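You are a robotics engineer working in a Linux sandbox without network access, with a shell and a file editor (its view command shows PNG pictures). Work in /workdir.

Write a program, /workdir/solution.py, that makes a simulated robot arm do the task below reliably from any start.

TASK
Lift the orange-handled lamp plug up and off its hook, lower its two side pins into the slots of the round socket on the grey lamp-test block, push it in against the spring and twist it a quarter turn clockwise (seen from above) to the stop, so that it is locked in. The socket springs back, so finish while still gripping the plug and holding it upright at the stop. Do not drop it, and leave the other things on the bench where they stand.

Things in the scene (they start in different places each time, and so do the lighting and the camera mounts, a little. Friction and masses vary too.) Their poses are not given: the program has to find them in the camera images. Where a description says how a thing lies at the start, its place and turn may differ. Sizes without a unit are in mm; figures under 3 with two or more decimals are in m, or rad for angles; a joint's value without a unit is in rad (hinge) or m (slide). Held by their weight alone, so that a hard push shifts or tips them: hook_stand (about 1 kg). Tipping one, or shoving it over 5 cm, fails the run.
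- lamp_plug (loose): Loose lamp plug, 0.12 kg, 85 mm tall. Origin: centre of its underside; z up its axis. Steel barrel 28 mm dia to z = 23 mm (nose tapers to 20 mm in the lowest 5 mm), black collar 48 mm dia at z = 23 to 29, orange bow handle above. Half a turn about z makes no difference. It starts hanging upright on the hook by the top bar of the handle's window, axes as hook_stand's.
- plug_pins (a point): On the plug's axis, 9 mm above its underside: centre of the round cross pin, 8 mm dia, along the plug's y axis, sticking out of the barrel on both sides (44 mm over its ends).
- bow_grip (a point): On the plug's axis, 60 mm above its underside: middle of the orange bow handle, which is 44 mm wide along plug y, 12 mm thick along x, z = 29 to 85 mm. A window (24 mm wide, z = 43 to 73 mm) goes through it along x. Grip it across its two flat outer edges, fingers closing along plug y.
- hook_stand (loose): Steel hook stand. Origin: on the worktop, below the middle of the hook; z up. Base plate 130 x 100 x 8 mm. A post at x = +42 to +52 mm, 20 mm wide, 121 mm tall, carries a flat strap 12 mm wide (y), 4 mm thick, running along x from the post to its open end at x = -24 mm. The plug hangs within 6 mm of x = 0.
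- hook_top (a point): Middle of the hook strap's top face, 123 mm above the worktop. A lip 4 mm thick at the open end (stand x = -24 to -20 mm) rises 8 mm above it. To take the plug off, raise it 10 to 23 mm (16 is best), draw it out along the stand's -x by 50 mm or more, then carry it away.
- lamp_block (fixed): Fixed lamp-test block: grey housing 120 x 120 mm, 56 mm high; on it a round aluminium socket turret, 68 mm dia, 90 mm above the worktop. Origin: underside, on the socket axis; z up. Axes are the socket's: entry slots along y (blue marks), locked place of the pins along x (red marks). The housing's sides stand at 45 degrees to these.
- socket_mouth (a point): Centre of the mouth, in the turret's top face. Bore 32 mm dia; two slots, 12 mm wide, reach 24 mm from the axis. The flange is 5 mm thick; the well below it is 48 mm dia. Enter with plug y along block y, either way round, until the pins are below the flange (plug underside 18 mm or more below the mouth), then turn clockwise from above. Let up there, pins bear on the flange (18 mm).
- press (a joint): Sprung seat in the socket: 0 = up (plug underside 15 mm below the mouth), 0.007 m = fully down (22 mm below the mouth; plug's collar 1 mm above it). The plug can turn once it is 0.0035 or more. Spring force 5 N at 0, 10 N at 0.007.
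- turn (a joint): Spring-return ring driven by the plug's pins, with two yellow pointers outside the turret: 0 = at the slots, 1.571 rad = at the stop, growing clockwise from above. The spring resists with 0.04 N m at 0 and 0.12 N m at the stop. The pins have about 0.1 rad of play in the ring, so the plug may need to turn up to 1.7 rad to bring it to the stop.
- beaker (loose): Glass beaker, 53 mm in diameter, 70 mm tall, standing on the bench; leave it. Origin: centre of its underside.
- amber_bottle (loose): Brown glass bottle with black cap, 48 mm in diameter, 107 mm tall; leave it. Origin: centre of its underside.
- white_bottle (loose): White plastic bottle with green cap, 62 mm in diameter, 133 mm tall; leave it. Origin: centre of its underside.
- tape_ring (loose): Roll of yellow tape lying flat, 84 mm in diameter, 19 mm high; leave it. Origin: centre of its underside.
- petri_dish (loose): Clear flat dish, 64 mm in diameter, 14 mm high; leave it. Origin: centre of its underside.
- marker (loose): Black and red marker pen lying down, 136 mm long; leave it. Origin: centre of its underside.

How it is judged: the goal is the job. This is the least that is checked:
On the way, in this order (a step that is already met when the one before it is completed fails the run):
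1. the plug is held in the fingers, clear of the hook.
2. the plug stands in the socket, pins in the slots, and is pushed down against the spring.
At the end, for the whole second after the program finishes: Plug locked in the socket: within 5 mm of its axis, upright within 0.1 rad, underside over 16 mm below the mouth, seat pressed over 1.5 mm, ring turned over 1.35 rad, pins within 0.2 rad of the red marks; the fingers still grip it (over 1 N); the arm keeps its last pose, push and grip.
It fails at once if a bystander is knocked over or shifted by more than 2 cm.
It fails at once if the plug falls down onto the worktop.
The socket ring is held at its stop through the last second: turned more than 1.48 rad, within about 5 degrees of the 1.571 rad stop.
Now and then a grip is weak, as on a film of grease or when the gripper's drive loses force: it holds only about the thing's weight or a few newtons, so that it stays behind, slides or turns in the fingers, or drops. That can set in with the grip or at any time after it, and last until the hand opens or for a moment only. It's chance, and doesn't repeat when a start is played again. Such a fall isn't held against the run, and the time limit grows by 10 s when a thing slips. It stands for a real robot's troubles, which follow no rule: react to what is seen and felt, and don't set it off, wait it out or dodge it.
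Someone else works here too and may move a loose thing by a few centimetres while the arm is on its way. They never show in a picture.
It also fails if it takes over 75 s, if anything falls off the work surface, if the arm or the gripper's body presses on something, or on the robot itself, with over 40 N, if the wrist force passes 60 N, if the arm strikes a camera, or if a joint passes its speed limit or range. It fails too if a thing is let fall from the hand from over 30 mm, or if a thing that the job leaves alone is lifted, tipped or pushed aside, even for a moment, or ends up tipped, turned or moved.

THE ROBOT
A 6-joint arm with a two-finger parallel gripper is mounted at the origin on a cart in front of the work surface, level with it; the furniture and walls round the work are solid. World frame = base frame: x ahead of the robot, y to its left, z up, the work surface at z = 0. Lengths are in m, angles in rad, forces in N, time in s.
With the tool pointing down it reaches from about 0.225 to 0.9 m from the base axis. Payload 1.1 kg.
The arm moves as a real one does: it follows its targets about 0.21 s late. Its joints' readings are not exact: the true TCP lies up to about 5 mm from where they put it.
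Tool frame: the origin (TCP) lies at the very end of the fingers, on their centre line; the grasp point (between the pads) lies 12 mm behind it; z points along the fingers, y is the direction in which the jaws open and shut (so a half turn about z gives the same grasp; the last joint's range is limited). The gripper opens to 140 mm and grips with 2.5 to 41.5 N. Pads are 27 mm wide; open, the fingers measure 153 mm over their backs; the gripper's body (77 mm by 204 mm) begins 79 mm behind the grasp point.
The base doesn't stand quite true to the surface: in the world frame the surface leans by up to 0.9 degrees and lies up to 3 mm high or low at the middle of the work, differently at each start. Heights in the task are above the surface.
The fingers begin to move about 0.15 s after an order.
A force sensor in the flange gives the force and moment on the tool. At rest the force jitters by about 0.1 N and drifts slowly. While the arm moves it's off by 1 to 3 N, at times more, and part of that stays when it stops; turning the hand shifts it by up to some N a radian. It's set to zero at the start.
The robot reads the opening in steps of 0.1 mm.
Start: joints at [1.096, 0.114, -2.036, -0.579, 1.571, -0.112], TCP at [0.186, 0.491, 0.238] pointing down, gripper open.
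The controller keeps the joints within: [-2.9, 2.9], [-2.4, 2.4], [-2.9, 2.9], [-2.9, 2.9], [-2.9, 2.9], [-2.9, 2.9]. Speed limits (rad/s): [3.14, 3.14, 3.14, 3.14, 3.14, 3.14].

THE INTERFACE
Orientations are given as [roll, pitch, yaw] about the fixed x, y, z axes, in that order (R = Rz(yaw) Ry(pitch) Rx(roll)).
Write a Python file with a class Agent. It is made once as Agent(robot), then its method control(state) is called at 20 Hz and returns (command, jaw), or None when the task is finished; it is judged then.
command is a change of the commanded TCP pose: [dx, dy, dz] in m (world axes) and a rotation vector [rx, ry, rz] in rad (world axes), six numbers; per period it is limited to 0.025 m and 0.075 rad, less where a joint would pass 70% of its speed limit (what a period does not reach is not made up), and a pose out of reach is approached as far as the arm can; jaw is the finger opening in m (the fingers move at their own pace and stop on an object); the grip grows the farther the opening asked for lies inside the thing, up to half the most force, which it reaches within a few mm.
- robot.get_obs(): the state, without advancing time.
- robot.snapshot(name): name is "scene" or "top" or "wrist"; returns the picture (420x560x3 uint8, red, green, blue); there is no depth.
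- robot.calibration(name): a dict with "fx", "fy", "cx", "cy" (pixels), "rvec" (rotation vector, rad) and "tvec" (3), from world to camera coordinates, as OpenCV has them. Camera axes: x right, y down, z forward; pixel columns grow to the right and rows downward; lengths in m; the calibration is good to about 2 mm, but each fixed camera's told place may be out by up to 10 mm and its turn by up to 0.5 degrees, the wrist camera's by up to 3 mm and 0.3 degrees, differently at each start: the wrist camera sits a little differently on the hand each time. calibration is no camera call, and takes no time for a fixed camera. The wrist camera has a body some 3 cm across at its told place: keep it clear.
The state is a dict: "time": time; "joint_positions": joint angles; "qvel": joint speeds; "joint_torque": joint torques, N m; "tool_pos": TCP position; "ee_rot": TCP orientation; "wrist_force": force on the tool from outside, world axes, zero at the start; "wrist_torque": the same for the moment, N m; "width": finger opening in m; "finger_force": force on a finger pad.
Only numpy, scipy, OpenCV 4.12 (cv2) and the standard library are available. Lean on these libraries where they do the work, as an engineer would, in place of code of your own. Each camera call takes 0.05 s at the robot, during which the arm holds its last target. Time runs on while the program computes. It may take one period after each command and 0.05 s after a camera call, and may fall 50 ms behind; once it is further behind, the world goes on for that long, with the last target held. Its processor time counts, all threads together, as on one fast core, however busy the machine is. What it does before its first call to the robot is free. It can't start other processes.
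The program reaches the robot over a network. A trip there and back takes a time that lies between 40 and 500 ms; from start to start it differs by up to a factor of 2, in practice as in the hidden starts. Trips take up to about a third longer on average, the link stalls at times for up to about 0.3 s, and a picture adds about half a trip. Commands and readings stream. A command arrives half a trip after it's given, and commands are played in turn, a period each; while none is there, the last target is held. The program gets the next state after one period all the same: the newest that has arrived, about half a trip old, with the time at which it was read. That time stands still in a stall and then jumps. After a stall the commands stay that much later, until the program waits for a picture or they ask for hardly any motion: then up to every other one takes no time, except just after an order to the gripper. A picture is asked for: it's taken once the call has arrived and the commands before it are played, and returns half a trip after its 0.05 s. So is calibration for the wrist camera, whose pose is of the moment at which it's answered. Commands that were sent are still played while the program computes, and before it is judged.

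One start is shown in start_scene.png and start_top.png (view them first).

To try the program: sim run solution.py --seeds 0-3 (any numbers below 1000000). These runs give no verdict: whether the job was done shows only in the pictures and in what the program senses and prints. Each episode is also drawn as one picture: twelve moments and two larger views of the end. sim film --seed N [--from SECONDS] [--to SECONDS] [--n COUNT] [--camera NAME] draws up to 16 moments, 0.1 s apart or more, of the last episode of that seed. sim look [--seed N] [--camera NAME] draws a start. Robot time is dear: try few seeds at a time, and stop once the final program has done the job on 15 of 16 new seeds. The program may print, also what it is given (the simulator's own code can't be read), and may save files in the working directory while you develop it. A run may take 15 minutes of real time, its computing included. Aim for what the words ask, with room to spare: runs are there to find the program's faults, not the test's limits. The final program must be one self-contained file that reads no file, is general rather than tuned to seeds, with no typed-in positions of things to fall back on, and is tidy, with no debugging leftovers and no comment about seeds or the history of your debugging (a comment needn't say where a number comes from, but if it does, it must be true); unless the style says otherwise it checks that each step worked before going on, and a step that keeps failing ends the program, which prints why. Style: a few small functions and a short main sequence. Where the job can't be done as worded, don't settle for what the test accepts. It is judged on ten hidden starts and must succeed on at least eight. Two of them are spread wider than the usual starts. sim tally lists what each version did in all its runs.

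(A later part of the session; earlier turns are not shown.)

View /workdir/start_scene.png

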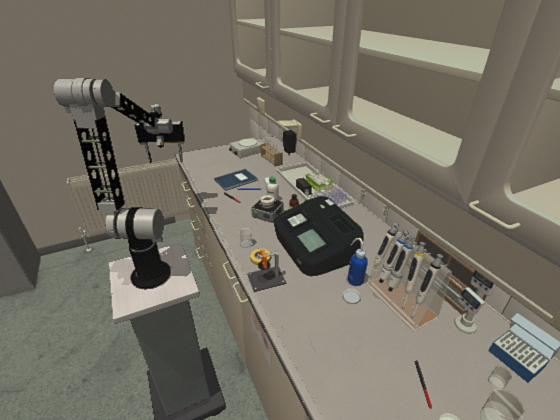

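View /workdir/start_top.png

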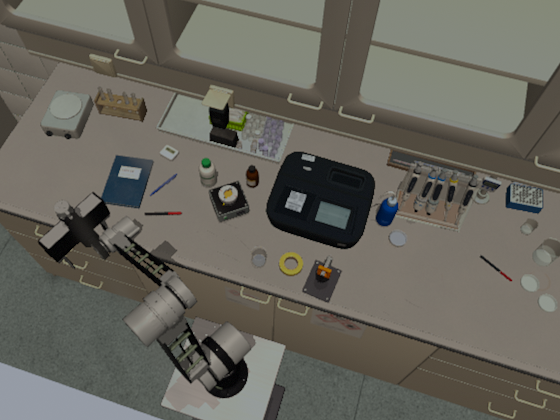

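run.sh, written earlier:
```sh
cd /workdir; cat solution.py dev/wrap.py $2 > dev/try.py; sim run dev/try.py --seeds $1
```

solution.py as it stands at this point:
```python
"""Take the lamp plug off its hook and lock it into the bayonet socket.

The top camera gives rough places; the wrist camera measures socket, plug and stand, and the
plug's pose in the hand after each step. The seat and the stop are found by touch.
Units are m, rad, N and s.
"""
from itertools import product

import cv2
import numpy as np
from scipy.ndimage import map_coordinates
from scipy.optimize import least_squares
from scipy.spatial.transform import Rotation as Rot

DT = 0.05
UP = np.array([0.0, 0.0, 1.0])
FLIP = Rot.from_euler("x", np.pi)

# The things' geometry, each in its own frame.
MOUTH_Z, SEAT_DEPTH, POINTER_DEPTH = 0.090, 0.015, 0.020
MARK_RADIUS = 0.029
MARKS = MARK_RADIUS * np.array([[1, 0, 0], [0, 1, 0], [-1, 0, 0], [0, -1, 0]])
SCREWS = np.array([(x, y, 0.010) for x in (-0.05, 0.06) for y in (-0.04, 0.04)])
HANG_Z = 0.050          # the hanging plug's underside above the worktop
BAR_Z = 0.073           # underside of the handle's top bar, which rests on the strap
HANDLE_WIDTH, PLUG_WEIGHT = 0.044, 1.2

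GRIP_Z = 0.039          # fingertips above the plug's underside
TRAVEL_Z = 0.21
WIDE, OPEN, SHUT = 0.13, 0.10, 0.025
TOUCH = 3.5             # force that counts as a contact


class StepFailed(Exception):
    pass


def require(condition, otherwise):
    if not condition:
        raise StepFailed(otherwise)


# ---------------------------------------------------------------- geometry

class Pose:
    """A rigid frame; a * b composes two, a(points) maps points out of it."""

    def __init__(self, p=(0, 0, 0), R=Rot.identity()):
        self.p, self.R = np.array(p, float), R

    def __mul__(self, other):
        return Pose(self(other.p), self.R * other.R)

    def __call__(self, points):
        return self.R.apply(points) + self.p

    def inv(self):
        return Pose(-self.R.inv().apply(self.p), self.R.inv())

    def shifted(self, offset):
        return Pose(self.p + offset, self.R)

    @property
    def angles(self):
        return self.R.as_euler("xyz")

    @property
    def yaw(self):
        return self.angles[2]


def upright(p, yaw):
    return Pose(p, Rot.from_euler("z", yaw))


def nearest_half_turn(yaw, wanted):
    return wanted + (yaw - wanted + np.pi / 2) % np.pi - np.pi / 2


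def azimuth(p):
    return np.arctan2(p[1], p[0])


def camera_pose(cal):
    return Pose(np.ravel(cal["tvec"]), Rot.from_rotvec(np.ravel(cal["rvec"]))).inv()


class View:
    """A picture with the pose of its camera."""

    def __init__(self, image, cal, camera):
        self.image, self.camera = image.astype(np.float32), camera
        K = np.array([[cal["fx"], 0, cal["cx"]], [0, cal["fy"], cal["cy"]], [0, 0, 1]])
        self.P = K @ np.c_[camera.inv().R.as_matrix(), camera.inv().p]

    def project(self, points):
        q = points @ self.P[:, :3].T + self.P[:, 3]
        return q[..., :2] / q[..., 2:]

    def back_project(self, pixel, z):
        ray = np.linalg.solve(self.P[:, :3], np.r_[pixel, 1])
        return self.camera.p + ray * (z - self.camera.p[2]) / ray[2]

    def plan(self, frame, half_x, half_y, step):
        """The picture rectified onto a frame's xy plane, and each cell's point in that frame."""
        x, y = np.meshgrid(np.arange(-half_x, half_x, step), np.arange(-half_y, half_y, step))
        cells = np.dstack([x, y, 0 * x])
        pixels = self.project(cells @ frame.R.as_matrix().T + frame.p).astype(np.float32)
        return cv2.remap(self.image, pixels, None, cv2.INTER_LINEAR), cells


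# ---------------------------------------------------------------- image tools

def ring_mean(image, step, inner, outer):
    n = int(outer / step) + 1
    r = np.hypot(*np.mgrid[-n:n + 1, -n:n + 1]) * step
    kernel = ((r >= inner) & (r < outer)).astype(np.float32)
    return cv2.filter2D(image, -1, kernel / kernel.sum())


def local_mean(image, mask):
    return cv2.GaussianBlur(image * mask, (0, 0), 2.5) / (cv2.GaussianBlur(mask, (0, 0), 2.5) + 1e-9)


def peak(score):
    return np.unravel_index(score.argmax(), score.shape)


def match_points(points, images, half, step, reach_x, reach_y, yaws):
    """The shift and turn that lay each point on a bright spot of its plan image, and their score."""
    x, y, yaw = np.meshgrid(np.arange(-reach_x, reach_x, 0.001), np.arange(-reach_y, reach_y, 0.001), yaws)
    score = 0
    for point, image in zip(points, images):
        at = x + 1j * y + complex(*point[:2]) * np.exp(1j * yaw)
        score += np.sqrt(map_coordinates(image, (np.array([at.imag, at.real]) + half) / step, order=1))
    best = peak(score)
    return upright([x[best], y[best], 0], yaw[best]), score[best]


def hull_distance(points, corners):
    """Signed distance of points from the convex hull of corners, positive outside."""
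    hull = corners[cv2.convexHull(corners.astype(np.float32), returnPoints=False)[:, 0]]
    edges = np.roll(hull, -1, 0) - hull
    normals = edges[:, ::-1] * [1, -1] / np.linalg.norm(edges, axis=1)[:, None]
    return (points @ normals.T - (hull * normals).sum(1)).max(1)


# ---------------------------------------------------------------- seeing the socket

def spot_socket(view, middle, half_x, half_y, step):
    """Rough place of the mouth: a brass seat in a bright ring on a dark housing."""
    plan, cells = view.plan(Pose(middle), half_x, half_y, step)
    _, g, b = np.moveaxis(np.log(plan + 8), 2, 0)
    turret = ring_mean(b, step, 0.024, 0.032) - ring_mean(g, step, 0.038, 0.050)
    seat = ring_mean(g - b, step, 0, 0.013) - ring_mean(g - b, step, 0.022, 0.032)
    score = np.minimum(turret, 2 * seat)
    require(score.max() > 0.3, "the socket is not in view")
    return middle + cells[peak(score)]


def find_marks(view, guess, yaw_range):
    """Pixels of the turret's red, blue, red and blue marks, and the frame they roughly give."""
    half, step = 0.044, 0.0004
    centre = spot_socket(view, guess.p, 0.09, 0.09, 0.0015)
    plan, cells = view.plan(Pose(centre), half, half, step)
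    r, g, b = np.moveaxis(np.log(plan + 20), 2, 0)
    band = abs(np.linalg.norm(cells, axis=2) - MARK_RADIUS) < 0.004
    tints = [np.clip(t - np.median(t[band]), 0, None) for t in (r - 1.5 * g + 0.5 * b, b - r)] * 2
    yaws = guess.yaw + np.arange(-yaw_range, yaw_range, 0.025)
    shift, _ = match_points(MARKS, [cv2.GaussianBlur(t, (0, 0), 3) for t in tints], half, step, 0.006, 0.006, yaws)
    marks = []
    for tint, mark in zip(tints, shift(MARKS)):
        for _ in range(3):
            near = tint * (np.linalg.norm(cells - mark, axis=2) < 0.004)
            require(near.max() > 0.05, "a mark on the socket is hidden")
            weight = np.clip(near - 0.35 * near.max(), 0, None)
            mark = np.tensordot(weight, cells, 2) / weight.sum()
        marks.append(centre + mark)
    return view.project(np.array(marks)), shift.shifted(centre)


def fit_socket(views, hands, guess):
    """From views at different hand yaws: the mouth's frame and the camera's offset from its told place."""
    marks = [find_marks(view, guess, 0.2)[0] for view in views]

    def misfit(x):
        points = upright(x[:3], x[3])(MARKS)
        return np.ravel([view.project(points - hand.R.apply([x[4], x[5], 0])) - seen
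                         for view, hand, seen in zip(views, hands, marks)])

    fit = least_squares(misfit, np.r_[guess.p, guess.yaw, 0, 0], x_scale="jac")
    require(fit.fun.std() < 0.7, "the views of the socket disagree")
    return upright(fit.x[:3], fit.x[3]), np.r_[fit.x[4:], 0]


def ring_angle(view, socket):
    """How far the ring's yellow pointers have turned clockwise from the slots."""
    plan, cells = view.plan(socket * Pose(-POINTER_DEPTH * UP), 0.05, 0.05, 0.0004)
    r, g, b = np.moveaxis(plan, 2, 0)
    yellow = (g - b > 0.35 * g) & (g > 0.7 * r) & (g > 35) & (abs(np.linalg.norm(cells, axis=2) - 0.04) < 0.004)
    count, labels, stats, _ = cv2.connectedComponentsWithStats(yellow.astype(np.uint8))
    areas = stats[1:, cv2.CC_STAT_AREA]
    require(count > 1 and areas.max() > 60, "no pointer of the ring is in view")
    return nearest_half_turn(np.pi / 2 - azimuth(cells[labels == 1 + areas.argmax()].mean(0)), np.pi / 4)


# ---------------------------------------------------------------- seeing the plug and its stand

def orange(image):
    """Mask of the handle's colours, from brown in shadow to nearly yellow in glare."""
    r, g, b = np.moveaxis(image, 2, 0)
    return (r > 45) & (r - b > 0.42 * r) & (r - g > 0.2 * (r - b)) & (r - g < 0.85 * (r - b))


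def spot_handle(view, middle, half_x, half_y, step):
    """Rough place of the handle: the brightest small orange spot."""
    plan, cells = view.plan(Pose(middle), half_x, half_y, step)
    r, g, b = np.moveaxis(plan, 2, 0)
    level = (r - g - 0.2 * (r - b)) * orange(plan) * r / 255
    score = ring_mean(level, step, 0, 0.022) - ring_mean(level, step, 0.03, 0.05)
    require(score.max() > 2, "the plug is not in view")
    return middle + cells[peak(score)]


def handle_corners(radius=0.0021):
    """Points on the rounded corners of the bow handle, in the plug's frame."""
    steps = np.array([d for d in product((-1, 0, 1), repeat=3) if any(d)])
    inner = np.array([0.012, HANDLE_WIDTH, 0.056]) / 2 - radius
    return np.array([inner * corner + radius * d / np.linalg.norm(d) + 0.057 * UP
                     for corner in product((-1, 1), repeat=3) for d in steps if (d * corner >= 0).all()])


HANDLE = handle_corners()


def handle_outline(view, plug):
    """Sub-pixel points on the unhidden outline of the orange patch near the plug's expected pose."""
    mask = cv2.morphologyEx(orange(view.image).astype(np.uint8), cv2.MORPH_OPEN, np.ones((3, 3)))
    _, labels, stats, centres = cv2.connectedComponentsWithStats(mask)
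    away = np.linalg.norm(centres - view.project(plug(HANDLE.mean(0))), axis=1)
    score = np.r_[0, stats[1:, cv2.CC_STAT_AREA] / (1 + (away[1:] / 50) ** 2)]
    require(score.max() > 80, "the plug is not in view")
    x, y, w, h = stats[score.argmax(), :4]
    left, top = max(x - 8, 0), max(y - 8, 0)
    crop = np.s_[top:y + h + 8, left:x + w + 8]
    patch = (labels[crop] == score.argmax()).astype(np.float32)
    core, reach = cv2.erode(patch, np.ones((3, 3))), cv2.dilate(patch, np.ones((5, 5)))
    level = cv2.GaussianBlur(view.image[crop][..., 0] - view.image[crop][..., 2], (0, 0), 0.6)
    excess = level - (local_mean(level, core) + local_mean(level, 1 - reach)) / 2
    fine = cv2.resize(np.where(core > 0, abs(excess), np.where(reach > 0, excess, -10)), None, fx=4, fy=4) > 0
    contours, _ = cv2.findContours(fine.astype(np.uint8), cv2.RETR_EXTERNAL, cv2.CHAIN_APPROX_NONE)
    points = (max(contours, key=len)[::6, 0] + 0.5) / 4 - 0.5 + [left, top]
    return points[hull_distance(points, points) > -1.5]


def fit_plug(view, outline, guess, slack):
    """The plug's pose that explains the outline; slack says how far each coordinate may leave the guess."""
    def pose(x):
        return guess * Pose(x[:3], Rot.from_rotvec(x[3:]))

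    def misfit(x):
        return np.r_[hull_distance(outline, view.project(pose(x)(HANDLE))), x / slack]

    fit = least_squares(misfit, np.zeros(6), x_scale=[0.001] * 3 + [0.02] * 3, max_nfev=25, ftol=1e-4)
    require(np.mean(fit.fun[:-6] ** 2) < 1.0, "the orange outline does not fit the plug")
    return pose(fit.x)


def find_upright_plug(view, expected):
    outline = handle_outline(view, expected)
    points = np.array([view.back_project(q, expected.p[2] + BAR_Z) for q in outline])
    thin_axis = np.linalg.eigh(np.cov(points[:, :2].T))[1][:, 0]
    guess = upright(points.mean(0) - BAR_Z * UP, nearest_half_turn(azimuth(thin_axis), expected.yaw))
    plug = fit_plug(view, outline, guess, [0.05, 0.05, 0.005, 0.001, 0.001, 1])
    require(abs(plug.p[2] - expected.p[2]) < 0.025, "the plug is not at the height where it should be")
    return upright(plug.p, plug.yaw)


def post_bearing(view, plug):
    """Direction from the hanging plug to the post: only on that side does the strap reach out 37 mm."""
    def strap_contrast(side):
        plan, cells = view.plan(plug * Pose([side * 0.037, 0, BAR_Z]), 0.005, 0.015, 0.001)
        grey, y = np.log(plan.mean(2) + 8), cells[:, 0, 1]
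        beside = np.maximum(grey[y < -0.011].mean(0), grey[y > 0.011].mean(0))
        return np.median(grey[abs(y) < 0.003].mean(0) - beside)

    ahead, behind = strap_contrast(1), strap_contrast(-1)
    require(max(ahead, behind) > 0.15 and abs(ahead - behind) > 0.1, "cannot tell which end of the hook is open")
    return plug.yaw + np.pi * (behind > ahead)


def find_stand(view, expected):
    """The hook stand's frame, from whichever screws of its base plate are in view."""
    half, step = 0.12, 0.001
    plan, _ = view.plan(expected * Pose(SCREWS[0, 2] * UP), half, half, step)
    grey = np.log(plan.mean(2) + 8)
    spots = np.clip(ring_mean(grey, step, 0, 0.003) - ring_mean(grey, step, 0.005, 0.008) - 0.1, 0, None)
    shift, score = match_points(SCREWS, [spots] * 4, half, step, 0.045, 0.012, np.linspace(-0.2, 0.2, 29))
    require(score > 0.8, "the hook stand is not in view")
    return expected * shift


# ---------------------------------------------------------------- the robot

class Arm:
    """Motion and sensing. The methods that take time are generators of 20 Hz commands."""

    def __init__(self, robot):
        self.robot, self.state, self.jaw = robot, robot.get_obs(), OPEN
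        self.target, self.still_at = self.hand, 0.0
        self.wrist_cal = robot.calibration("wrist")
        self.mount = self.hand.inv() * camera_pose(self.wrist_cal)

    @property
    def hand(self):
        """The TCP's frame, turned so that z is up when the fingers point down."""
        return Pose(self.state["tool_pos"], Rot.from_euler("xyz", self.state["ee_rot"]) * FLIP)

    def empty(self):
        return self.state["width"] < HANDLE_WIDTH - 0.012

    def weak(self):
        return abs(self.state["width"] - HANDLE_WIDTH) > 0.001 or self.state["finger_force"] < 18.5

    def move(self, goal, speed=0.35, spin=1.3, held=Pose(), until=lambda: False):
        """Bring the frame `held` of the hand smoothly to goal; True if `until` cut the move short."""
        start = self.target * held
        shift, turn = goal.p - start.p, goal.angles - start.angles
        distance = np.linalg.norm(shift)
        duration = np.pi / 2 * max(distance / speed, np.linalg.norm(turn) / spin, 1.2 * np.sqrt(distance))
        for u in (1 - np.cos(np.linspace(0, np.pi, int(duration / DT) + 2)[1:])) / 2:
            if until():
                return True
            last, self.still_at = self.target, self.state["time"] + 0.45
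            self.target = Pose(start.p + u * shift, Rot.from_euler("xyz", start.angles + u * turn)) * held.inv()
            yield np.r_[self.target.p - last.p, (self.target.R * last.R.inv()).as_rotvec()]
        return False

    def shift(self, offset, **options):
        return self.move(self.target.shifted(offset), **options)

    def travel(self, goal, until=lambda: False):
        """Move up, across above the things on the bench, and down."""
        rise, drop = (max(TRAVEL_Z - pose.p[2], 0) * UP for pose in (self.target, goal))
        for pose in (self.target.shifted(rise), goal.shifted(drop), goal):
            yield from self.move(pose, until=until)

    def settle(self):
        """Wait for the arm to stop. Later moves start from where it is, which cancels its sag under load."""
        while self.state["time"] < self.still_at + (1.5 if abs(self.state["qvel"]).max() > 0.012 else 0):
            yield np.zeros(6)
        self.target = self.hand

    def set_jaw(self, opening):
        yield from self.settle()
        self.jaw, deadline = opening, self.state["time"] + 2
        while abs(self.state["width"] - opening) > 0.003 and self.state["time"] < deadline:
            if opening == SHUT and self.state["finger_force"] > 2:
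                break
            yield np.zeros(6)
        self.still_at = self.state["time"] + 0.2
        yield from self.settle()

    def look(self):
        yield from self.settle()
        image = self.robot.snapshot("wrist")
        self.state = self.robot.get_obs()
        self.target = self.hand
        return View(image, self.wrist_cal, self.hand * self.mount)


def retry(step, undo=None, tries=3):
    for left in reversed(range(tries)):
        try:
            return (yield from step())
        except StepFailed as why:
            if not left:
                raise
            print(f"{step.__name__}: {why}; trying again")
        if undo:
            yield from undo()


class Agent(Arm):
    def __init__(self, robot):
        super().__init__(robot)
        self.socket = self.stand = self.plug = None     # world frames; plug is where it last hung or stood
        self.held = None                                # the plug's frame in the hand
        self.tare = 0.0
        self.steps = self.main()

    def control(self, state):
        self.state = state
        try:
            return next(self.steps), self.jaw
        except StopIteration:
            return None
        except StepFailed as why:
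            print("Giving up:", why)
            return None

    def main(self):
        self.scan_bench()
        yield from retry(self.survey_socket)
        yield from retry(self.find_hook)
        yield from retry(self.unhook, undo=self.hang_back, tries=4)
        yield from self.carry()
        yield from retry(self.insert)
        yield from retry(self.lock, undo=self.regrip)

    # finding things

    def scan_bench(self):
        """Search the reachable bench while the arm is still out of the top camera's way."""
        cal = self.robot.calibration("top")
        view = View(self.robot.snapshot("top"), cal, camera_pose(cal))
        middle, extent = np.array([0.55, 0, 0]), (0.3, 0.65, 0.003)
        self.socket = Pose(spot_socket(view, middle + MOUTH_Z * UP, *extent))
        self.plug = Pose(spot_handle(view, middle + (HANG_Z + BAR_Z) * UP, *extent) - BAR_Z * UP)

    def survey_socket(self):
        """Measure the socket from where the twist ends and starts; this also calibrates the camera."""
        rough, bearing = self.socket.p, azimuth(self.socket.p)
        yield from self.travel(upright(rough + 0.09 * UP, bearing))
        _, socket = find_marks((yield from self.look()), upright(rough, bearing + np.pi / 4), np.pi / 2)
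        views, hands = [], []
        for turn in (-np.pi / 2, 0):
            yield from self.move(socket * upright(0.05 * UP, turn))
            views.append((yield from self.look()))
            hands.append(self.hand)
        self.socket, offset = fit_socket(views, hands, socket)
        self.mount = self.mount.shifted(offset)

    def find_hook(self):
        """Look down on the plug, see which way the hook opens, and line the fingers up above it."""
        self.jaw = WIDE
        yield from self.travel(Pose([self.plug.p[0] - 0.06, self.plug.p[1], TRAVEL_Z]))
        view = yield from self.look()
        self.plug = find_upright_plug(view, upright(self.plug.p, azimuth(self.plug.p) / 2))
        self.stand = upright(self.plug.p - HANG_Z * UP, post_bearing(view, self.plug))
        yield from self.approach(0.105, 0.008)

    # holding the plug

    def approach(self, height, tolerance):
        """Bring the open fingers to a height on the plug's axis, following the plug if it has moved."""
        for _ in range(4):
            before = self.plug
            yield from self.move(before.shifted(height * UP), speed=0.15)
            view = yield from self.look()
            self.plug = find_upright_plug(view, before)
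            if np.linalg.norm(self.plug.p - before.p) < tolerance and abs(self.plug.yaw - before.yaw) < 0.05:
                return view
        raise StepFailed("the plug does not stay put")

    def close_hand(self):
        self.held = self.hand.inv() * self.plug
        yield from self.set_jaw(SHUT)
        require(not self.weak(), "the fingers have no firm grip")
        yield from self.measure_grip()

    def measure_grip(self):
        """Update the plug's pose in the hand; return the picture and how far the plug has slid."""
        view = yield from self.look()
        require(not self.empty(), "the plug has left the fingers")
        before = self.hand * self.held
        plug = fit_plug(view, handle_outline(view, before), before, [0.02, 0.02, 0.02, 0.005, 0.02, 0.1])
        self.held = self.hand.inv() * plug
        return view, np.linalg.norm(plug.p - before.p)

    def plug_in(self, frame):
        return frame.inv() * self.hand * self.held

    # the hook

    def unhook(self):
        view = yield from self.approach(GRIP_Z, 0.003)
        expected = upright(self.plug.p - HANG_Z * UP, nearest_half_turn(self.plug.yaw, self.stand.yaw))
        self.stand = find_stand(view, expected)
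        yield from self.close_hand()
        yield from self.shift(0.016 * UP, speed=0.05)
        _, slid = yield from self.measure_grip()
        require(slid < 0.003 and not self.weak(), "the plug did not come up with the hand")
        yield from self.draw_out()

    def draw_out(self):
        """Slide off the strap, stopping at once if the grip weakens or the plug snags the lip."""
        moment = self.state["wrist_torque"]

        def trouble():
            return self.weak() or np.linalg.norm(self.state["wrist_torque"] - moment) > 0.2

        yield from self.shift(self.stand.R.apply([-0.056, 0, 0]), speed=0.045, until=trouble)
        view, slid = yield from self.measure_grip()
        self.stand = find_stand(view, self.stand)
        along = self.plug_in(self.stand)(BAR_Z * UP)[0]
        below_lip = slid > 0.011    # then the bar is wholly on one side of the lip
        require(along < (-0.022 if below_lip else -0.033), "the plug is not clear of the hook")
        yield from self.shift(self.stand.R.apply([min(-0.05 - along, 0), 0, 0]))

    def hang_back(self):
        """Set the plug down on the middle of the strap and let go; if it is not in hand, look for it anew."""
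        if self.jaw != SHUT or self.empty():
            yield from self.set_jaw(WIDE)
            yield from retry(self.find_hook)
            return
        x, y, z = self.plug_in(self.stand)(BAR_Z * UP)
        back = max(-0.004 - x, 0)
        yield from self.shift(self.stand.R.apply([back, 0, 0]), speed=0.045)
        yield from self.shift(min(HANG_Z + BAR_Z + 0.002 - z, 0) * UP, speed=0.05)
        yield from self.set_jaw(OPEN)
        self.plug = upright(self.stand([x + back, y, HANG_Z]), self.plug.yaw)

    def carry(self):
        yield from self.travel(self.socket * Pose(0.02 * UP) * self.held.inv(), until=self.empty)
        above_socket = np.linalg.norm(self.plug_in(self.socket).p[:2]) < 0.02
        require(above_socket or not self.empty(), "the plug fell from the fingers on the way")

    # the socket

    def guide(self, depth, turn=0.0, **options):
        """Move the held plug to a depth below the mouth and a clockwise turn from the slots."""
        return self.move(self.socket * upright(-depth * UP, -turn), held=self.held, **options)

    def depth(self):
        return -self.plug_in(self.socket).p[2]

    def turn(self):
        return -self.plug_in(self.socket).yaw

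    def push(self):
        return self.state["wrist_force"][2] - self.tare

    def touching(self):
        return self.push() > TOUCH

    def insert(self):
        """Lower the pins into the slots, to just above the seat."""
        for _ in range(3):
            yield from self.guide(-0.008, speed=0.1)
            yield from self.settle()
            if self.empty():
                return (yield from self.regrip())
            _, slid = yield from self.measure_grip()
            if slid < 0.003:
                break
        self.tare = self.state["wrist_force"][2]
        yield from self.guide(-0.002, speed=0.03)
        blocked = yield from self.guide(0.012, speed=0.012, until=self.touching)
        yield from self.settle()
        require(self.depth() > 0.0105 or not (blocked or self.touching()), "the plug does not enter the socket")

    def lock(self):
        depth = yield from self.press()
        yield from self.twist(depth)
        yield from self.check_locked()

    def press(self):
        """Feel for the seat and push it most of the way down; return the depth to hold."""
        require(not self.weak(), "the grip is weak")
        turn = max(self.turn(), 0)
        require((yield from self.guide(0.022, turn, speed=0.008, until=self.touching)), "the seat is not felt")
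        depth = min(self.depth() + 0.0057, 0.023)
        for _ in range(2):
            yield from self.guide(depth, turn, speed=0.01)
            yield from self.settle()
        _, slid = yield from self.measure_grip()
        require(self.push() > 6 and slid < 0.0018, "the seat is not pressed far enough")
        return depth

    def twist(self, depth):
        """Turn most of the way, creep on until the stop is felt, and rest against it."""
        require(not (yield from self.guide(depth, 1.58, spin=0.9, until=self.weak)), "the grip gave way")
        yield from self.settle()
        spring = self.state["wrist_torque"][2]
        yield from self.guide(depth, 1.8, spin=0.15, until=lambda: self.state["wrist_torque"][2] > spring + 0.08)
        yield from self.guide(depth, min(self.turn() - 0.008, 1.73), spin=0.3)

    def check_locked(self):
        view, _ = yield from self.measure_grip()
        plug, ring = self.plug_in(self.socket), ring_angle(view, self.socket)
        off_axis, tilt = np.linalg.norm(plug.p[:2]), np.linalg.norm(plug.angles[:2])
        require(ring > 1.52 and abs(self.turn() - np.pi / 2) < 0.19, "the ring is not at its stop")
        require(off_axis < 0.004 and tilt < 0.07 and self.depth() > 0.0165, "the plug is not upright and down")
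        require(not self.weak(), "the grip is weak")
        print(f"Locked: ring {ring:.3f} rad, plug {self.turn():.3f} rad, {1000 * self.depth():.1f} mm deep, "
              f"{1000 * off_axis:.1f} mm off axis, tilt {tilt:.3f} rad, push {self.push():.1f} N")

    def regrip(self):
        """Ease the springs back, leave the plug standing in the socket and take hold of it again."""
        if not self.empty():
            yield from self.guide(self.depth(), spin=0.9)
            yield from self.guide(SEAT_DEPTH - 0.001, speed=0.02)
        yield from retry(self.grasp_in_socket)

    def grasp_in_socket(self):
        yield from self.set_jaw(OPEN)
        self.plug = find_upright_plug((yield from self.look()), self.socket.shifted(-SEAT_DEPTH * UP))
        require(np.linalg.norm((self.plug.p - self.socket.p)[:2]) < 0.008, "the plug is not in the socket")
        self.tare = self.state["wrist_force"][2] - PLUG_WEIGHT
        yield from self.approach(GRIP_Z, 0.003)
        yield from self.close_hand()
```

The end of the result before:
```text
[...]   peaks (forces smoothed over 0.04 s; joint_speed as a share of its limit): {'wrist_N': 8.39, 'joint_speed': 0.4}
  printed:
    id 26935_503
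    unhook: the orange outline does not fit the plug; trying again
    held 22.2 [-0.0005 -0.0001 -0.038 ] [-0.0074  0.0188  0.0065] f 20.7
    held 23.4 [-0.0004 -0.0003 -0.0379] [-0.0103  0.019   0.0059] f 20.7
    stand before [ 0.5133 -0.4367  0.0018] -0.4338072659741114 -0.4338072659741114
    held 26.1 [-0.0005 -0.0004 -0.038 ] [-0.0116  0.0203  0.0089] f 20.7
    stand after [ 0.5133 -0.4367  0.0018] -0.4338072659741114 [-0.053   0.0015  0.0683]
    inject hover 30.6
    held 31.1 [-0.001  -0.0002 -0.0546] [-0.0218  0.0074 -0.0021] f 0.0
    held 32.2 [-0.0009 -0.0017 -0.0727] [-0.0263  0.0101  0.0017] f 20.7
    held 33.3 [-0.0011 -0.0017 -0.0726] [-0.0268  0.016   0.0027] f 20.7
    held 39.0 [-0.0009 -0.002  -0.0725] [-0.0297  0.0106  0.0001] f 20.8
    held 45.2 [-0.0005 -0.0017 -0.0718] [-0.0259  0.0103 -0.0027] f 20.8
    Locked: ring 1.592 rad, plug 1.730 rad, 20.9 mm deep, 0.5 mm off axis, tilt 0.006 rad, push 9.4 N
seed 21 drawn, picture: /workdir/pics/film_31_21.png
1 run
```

```bash
cd /workdir; python3 - <<'E'
s=open('solution.py').read()
s=s.replace('''        require(not self.weak(), "the grip is weak")
        turn = max''','''        require(not self.weak() and self.held.p[2] > -GRIP_Z - 0.015, "the grip is weak or has slid far")
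        turn = max''')
open('solution.py','w').write(s)
E
cat > dev/a.py <<'E'
_B=Agent
class Agent(_B):
    def control(s,st):
        c=super().control(st)
        if c is None or s.held is None: return c
        q=s.plug_in(s.socket); near=np.linalg.norm(q.p[:2])<.01
        if not hasattr(s,'_t') and near and q.p[2]<.03: s._t=st['time']; print('inject drop',s._t)
        if hasattr(s,'_t') and s.jaw==SHUT and st['time']<s._t+.55: c=(c[0],.056)
        if not hasattr(s,'_w') and near and s.turn()>1.63: s._w=True; print('inject weak',st['time'])
        if getattr(s,'_w',0):
            if s.jaw==OPEN: s._w=False
            else: c=(c[0],.04385)
        return c
E
bash dev/run.sh 22 dev/a.py
```

```text
seed 22: ran (64.99 s, 0.06 s of it while the program computed)
  peaks (forces smoothed over 0.04 s; joint_speed as a share of its limit): {'wrist_N': 7.91, 'joint_speed': 0.4}
  printed:
    id 27008_269
    held 18.1 [-0.0001 -0.0001 -0.0365] [-0.0015  0.008   0.0011] f 20.7
    held 19.5 [ 0.     -0.0001 -0.0364] [-0.0022  0.007   0.0004] f 20.7
    stand before [ 0.4358 -0.4319 -0.0037] 0.04196588190270445 0.041965881902704366
    held 22.2 [ 0.     -0.0002 -0.0364] [-0.0037  0.0082 -0.0024] f 20.7
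    stand after [ 0.4358 -0.4309 -0.0037] 0.04196588190270445 [-0.0545 -0.      0.068 ]
    inject drop 26.5583
    held 27.5 [-0.0006 -0.0002 -0.0608] [-0.0028  0.0053 -0.0068] f 0.0
    held 28.9 [ 0.0005 -0.0013 -0.0616] [-0.0168  0.0139  0.0055] f 20.6
    lock: the grip is weak or has slid far; trying again
    held 36.1 [ 0.0002 -0.     -0.038 ] [0.0008 0.0057 0.0083] f 20.7
    held 38.9 [ 0.0002  0.     -0.0379] [0.001  0.0056 0.0083] f 20.7
    inject weak 43.5583
    held 45.5 [ 0.0011 -0.0003 -0.0372] [-0.0021  0.0055  0.0311] f 9.0
    lock: the grip is weak; trying again
    held 53.4 [-0.0008  0.0002 -0.0391] [0.0039 0.0073 0.003 ] f 20.6
    held 56.2 [-0.0007  0.0001 -0.039 ] [0.0032 0.0056 0.0013] f 20.6
    held 62.6 [ 0.      0.     -0.0388] [ 0.0022 -0.0037  0.0172] f 20.7
    Locked: ring 1.576 rad, plug 1.702 rad, 20.5 mm deep, 0.6 mm off axis, tilt 0.008 rad, push 8.4 N
seed 22 drawn, picture: /workdir/pics/film_32_22.png
1 run
```

```bash
cd /workdir; sim run solution.py --seeds 100-107 | tee final1.txt | grep -v -E "printed"
```

```text
seed 100: ran (45.8 s, 0.06 s of it while the program computed)
  peaks (forces smoothed over 0.04 s; joint_speed as a share of its limit): {'wrist_N': 8.32, 'joint_speed': 0.4}
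    lock: the seat is not felt; trying again
    Locked: ring 1.582 rad, plug 1.720 rad, 21.9 mm deep, 0.6 mm off axis, tilt 0.002 rad, push 9.9 N
seed 101: ran (39.63 s, 0.05 s of it while the program computed)
  peaks (forces smoothed over 0.04 s; joint_speed as a share of its limit): {'wrist_N': 8.2, 'joint_speed': 0.4}
    Locked: ring 1.572 rad, plug 1.716 rad, 20.6 mm deep, 0.8 mm off axis, tilt 0.010 rad, push 8.8 N
seed 102: ran (38.53 s, 0.05 s of it while the program computed)
  peaks (forces smoothed over 0.04 s; joint_speed as a share of its limit): {'wrist_N': 7.71, 'joint_speed': 0.4}
    Locked: ring 1.574 rad, plug 1.723 rad, 22.5 mm deep, 0.6 mm off axis, tilt 0.002 rad, push 8.8 N
seed 103: ran (40.6 s, 0.05 s of it while the program computed)
  peaks (forces smoothed over 0.04 s; joint_speed as a share of its limit): {'wrist_N': 8.21, 'joint_speed': 0.4}
    Locked: ring 1.576 rad, plug 1.712 rad, 21.4 mm deep, 0.8 mm off axis, tilt 0.003 rad, push 8.7 N
seed 104: ran (40.93 s, 0.06 s of it while the program computed)
  peaks (forces smoothed over 0.04 s; joint_speed as a share of its limit): {'wrist_N': 7.71, 'joint_speed': 0.4}
    unhook: the fingers have no firm grip; trying again
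    Locked: ring 1.584 rad, plug 1.719 rad, 21.8 mm deep, 0.6 mm off axis, tilt 0.000 rad, push 8.5 N
seed 105: ran (38.99 s)
  peaks (forces smoothed over 0.04 s; joint_speed as a share of its limit): {'wrist_N': 7.98, 'joint_speed': 0.4}
    Locked: ring 1.579 rad, plug 1.726 rad, 21.2 mm deep, 0.8 mm off axis, tilt 0.004 rad, push 7.8 N
seed 106: ran (45.53 s, 0.06 s of it while the program computed)
  peaks (forces smoothed over 0.04 s; joint_speed as a share of its limit): {'wrist_N': 7.74, 'joint_speed': 0.4}
    unhook: the fingers have no firm grip; trying again
    unhook: the fingers have no firm grip; trying again
    Locked: ring 1.570 rad, plug 1.707 rad, 22.1 mm deep, 0.7 mm off axis, tilt 0.007 rad, push 8.7 N
seed 107: ran (38.49 s, 0.05 s of it while the program computed)
  peaks (forces smoothed over 0.04 s; joint_speed as a share of its limit): {'wrist_N': 7.33, 'joint_speed': 0.4}
    Locked: ring 1.583 rad, plug 1.715 rad, 21.4 mm deep, 0.8 mm off axis, tilt 0.004 rad, push 8.4 N
seed 100 drawn, picture: /workdir/pics/film_40_100.png
seed 101 drawn, picture: /workdir/pics/film_40_101.png
seed 102 drawn, picture: /workdir/pics/film_40_102.png
seed 103 drawn, picture: /workdir/pics/film_40_103.png
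seed 104 drawn, picture: /workdir/pics/film_40_104.png
seed 105 drawn, picture: /workdir/pics/film_40_105.png
seed 106 drawn, picture: /workdir/pics/film_40_106.png
seed 107 drawn, picture: /workdir/pics/film_40_107.png
8 run
```

```bash
cd /workdir; sim run solution.py --seeds 108-115 | tee final2.txt | grep -v -E "printed"
```

```text
seed 108: ran (40.39 s)
  peaks (forces smoothed over 0.04 s; joint_speed as a share of its limit): {'wrist_N': 7.69, 'joint_speed': 0.4}
    Locked: ring 1.556 rad, plug 1.698 rad, 21.7 mm deep, 0.8 mm off axis, tilt 0.010 rad, push 8.9 N
seed 109: ran (40.2 s, 0.05 s of it while the program computed)
  peaks (forces smoothed over 0.04 s; joint_speed as a share of its limit): {'wrist_N': 8.73, 'joint_speed': 0.4}
    Locked: ring 1.579 rad, plug 1.715 rad, 20.7 mm deep, 1.1 mm off axis, tilt 0.003 rad, push 8.4 N
seed 110: ran (40.23 s, 0.05 s of it while the program computed)
  peaks (forces smoothed over 0.04 s; joint_speed as a share of its limit): {'wrist_N': 8.05, 'joint_speed': 0.4}
    Locked: ring 1.568 rad, plug 1.705 rad, 19.6 mm deep, 0.7 mm off axis, tilt 0.011 rad, push 7.5 N
seed 111: ran (38.37 s)
  peaks (forces smoothed over 0.04 s; joint_speed as a share of its limit): {'wrist_N': 7.73, 'joint_speed': 0.4}
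    Locked: ring 1.584 rad, plug 1.717 rad, 20.6 mm deep, 1.2 mm off axis, tilt 0.007 rad, push 9.0 N
seed 112: ran (39.83 s, 0.06 s of it while the program computed)
  peaks (forces smoothed over 0.04 s; joint_speed as a share of its limit): {'wrist_N': 8.31, 'joint_speed': 0.4}
    Locked: ring 1.580 rad, plug 1.719 rad, 19.9 mm deep, 0.9 mm off axis, tilt 0.003 rad, push 8.6 N
seed 113: ran (38.42 s, 0.05 s of it while the program computed)
  peaks (forces smoothed over 0.04 s; joint_speed as a share of its limit): {'wrist_N': 7.85, 'joint_speed': 0.4}
    Locked: ring 1.579 rad, plug 1.719 rad, 20.8 mm deep, 0.8 mm off axis, tilt 0.003 rad, push 7.2 N
seed 114: ran (41.57 s, 0.05 s of it while the program computed)
  peaks (forces smoothed over 0.04 s; joint_speed as a share of its limit): {'wrist_N': 8.3, 'joint_speed': 0.4}
    Locked: ring 1.573 rad, plug 1.715 rad, 20.6 mm deep, 0.8 mm off axis, tilt 0.001 rad, push 8.8 N
seed 115: ran (40.5 s, 0.06 s of it while the program computed)
  peaks (forces smoothed over 0.04 s; joint_speed as a share of its limit): {'wrist_N': 8.23, 'joint_speed': 0.4}
    Locked: ring 1.587 rad, plug 1.723 rad, 20.7 mm deep, 0.7 mm off axis, tilt 0.002 rad, push 8.7 N
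seed 108 drawn, picture: /workdir/pics/film_48_108.png
seed 109 drawn, picture: /workdir/pics/film_48_109.png
seed 110 drawn, picture: /workdir/pics/film_48_110.png
seed 111 drawn, picture: /workdir/pics/film_48_111.png
seed 112 drawn, picture: /workdir/pics/film_48_112.png
seed 113 drawn, picture: /workdir/pics/film_48_113.png
seed 114 drawn, picture: /workdir/pics/film_48_114.png
seed 115 drawn, picture: /workdir/pics/film_48_115.png
8 run
```

```bash
cd /workdir; python3 - <<'E'
import cv2,numpy as np,glob
W=[];D=[]
for s in range(100,116):
    im=cv2.imread(glob.glob('pics/film_*_%d.png'%s)[0]); w=im[675+110:675+370,130:430].copy(); cv2.putText(w,str(s),(5,20),0,.6,(0,255,255),2); W.append(w)
    a=im[0:225,0:300].mean(2); b=im[450:675,900:1200].mean(2); d=np.dstack([b,b,a])[80:190,105:225]; D.append(cv2.resize(d.astype(np.uint8),None,fx=3.5,fy=3.5,interpolation=cv2.INTER_CUBIC))
for n,L in(('m',W),('m2',D)): cv2.imwrite('pics/%s.png'%n,np.vstack([np.hstack(L[i:i+4]) for i in range(0,16,4)]))
E
sim tally | tail -25; grep -n "print\|seed" solution.py
```

View /workdir/pics/m.png

View /workdir/pics/m2.png

```text
versions 1-4: 7 runs
version 5, dev/try.py: 4 runs, on seeds 2-5; peak wrist force 28 N, highest fall 0 mm, largest shift of a thing to be left alone 0 mm
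version 6, dev/try.py: 4 runs, on seeds 2-5; peak wrist force 8 N, highest fall 0 mm, largest shift of a thing to be left alone 0 mm
version 7, dev/try.py: 8 runs, on seeds 6-13; peak wrist force 12 N, highest fall 7 mm, largest shift of a thing to be left alone 0 mm
version 8, dev/try.py: 2 runs, on seeds 14-15; peak wrist force 3 N, highest fall 155 mm, largest shift of a thing to be left alone 38 mm
version 9, dev/try.py: 1 runs, on seeds 16; peak wrist force 8 N, highest fall 2 mm, largest shift of a thing to be left alone 0 mm
version 10, dev/try.py: 1 runs, on seeds 17; peak wrist force 8 N, highest fall 9 mm, largest shift of a thing to be left alone 0 mm
version 11, dev/try.py: 1 runs, on seeds 18; peak wrist force 7 N, highest fall 0 mm, largest shift of a thing to be left alone 0 mm
version 12, dev/try.py: 1 runs, on seeds 19; peak wrist force 8 N, highest fall 0 mm, largest shift of a thing to be left alone 0 mm
version 13, dev/try.py: 1 runs, on seeds 20; peak wrist force 8 N, highest fall 8 mm, largest shift of a thing to be left alone 0 mm
version 14, dev/try.py: 1 runs, on seeds 21; peak wrist force 8 N, highest fall 15 mm, largest shift of a thing to be left alone 0 mm
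version 15, dev/try.py: 1 runs, on seeds 22; peak wrist force 8 N, highest fall 16 mm, largest shift of a thing to be left alone 0 mm
version 16, solution.py as it stands: 16 runs, on seeds 100-115; peak wrist force 9 N, highest fall 3 mm, largest shift of a thing to be left alone 0 mm
379:            print(f"{step.__name__}: {why}; trying again")
399:            print("Giving up:", why)
586:        print(f"Locked: ring {ring:.3f} rad, plug {self.turn():.3f} rad, {1000 * self.depth():.1f} mm deep, "
```

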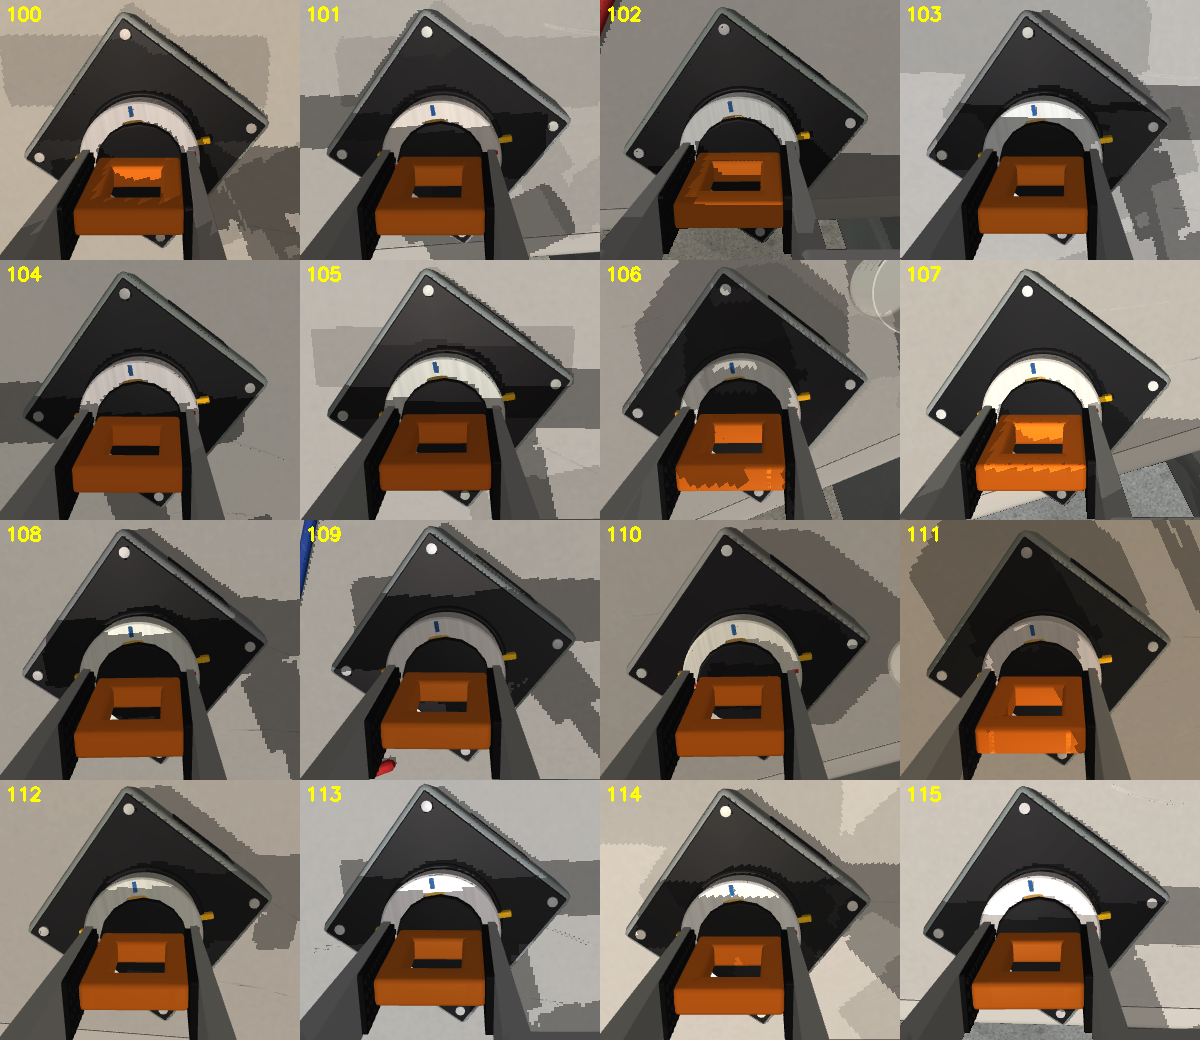

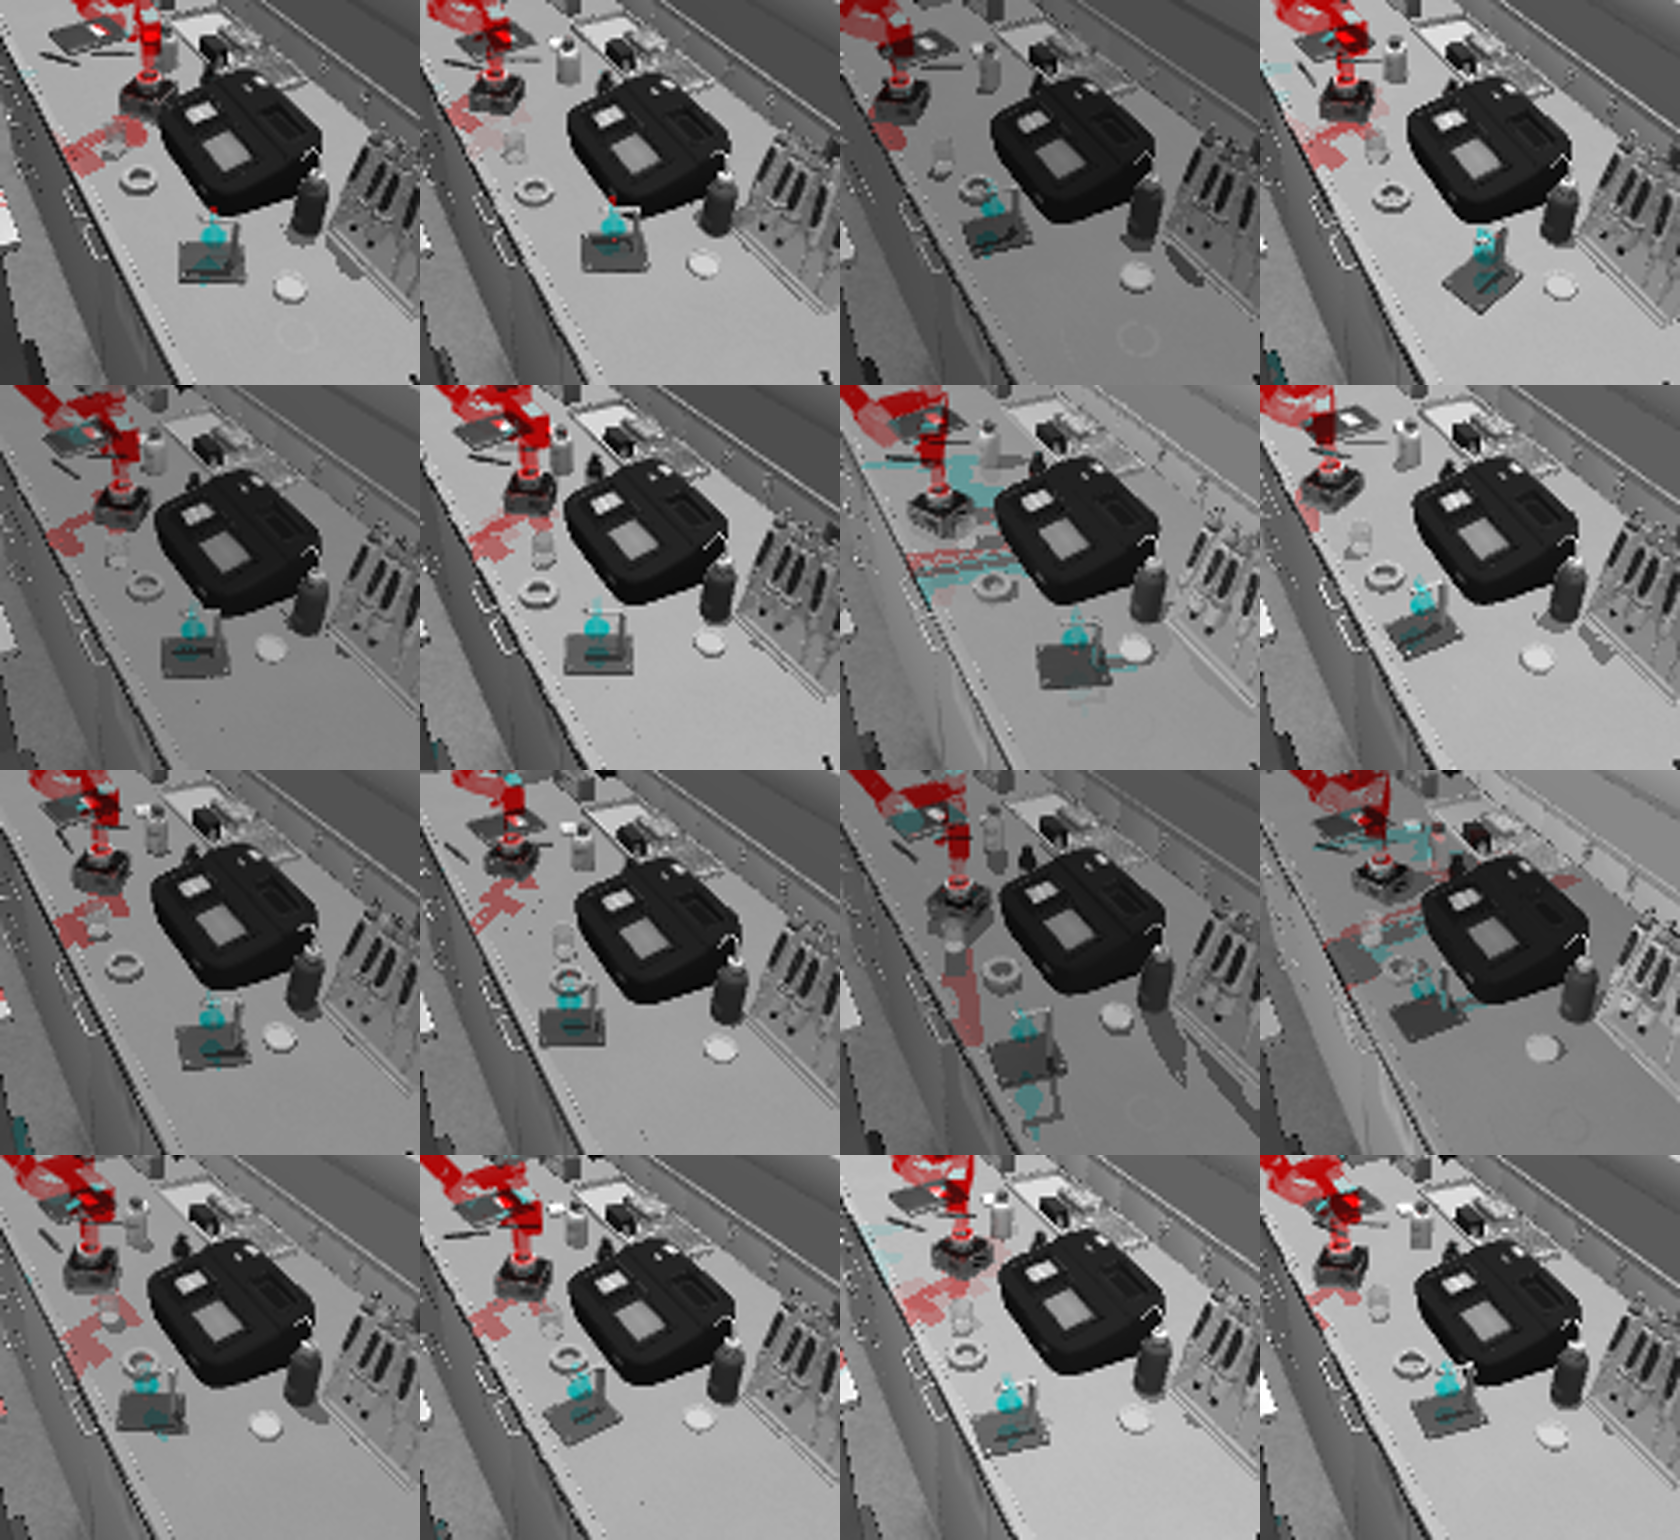

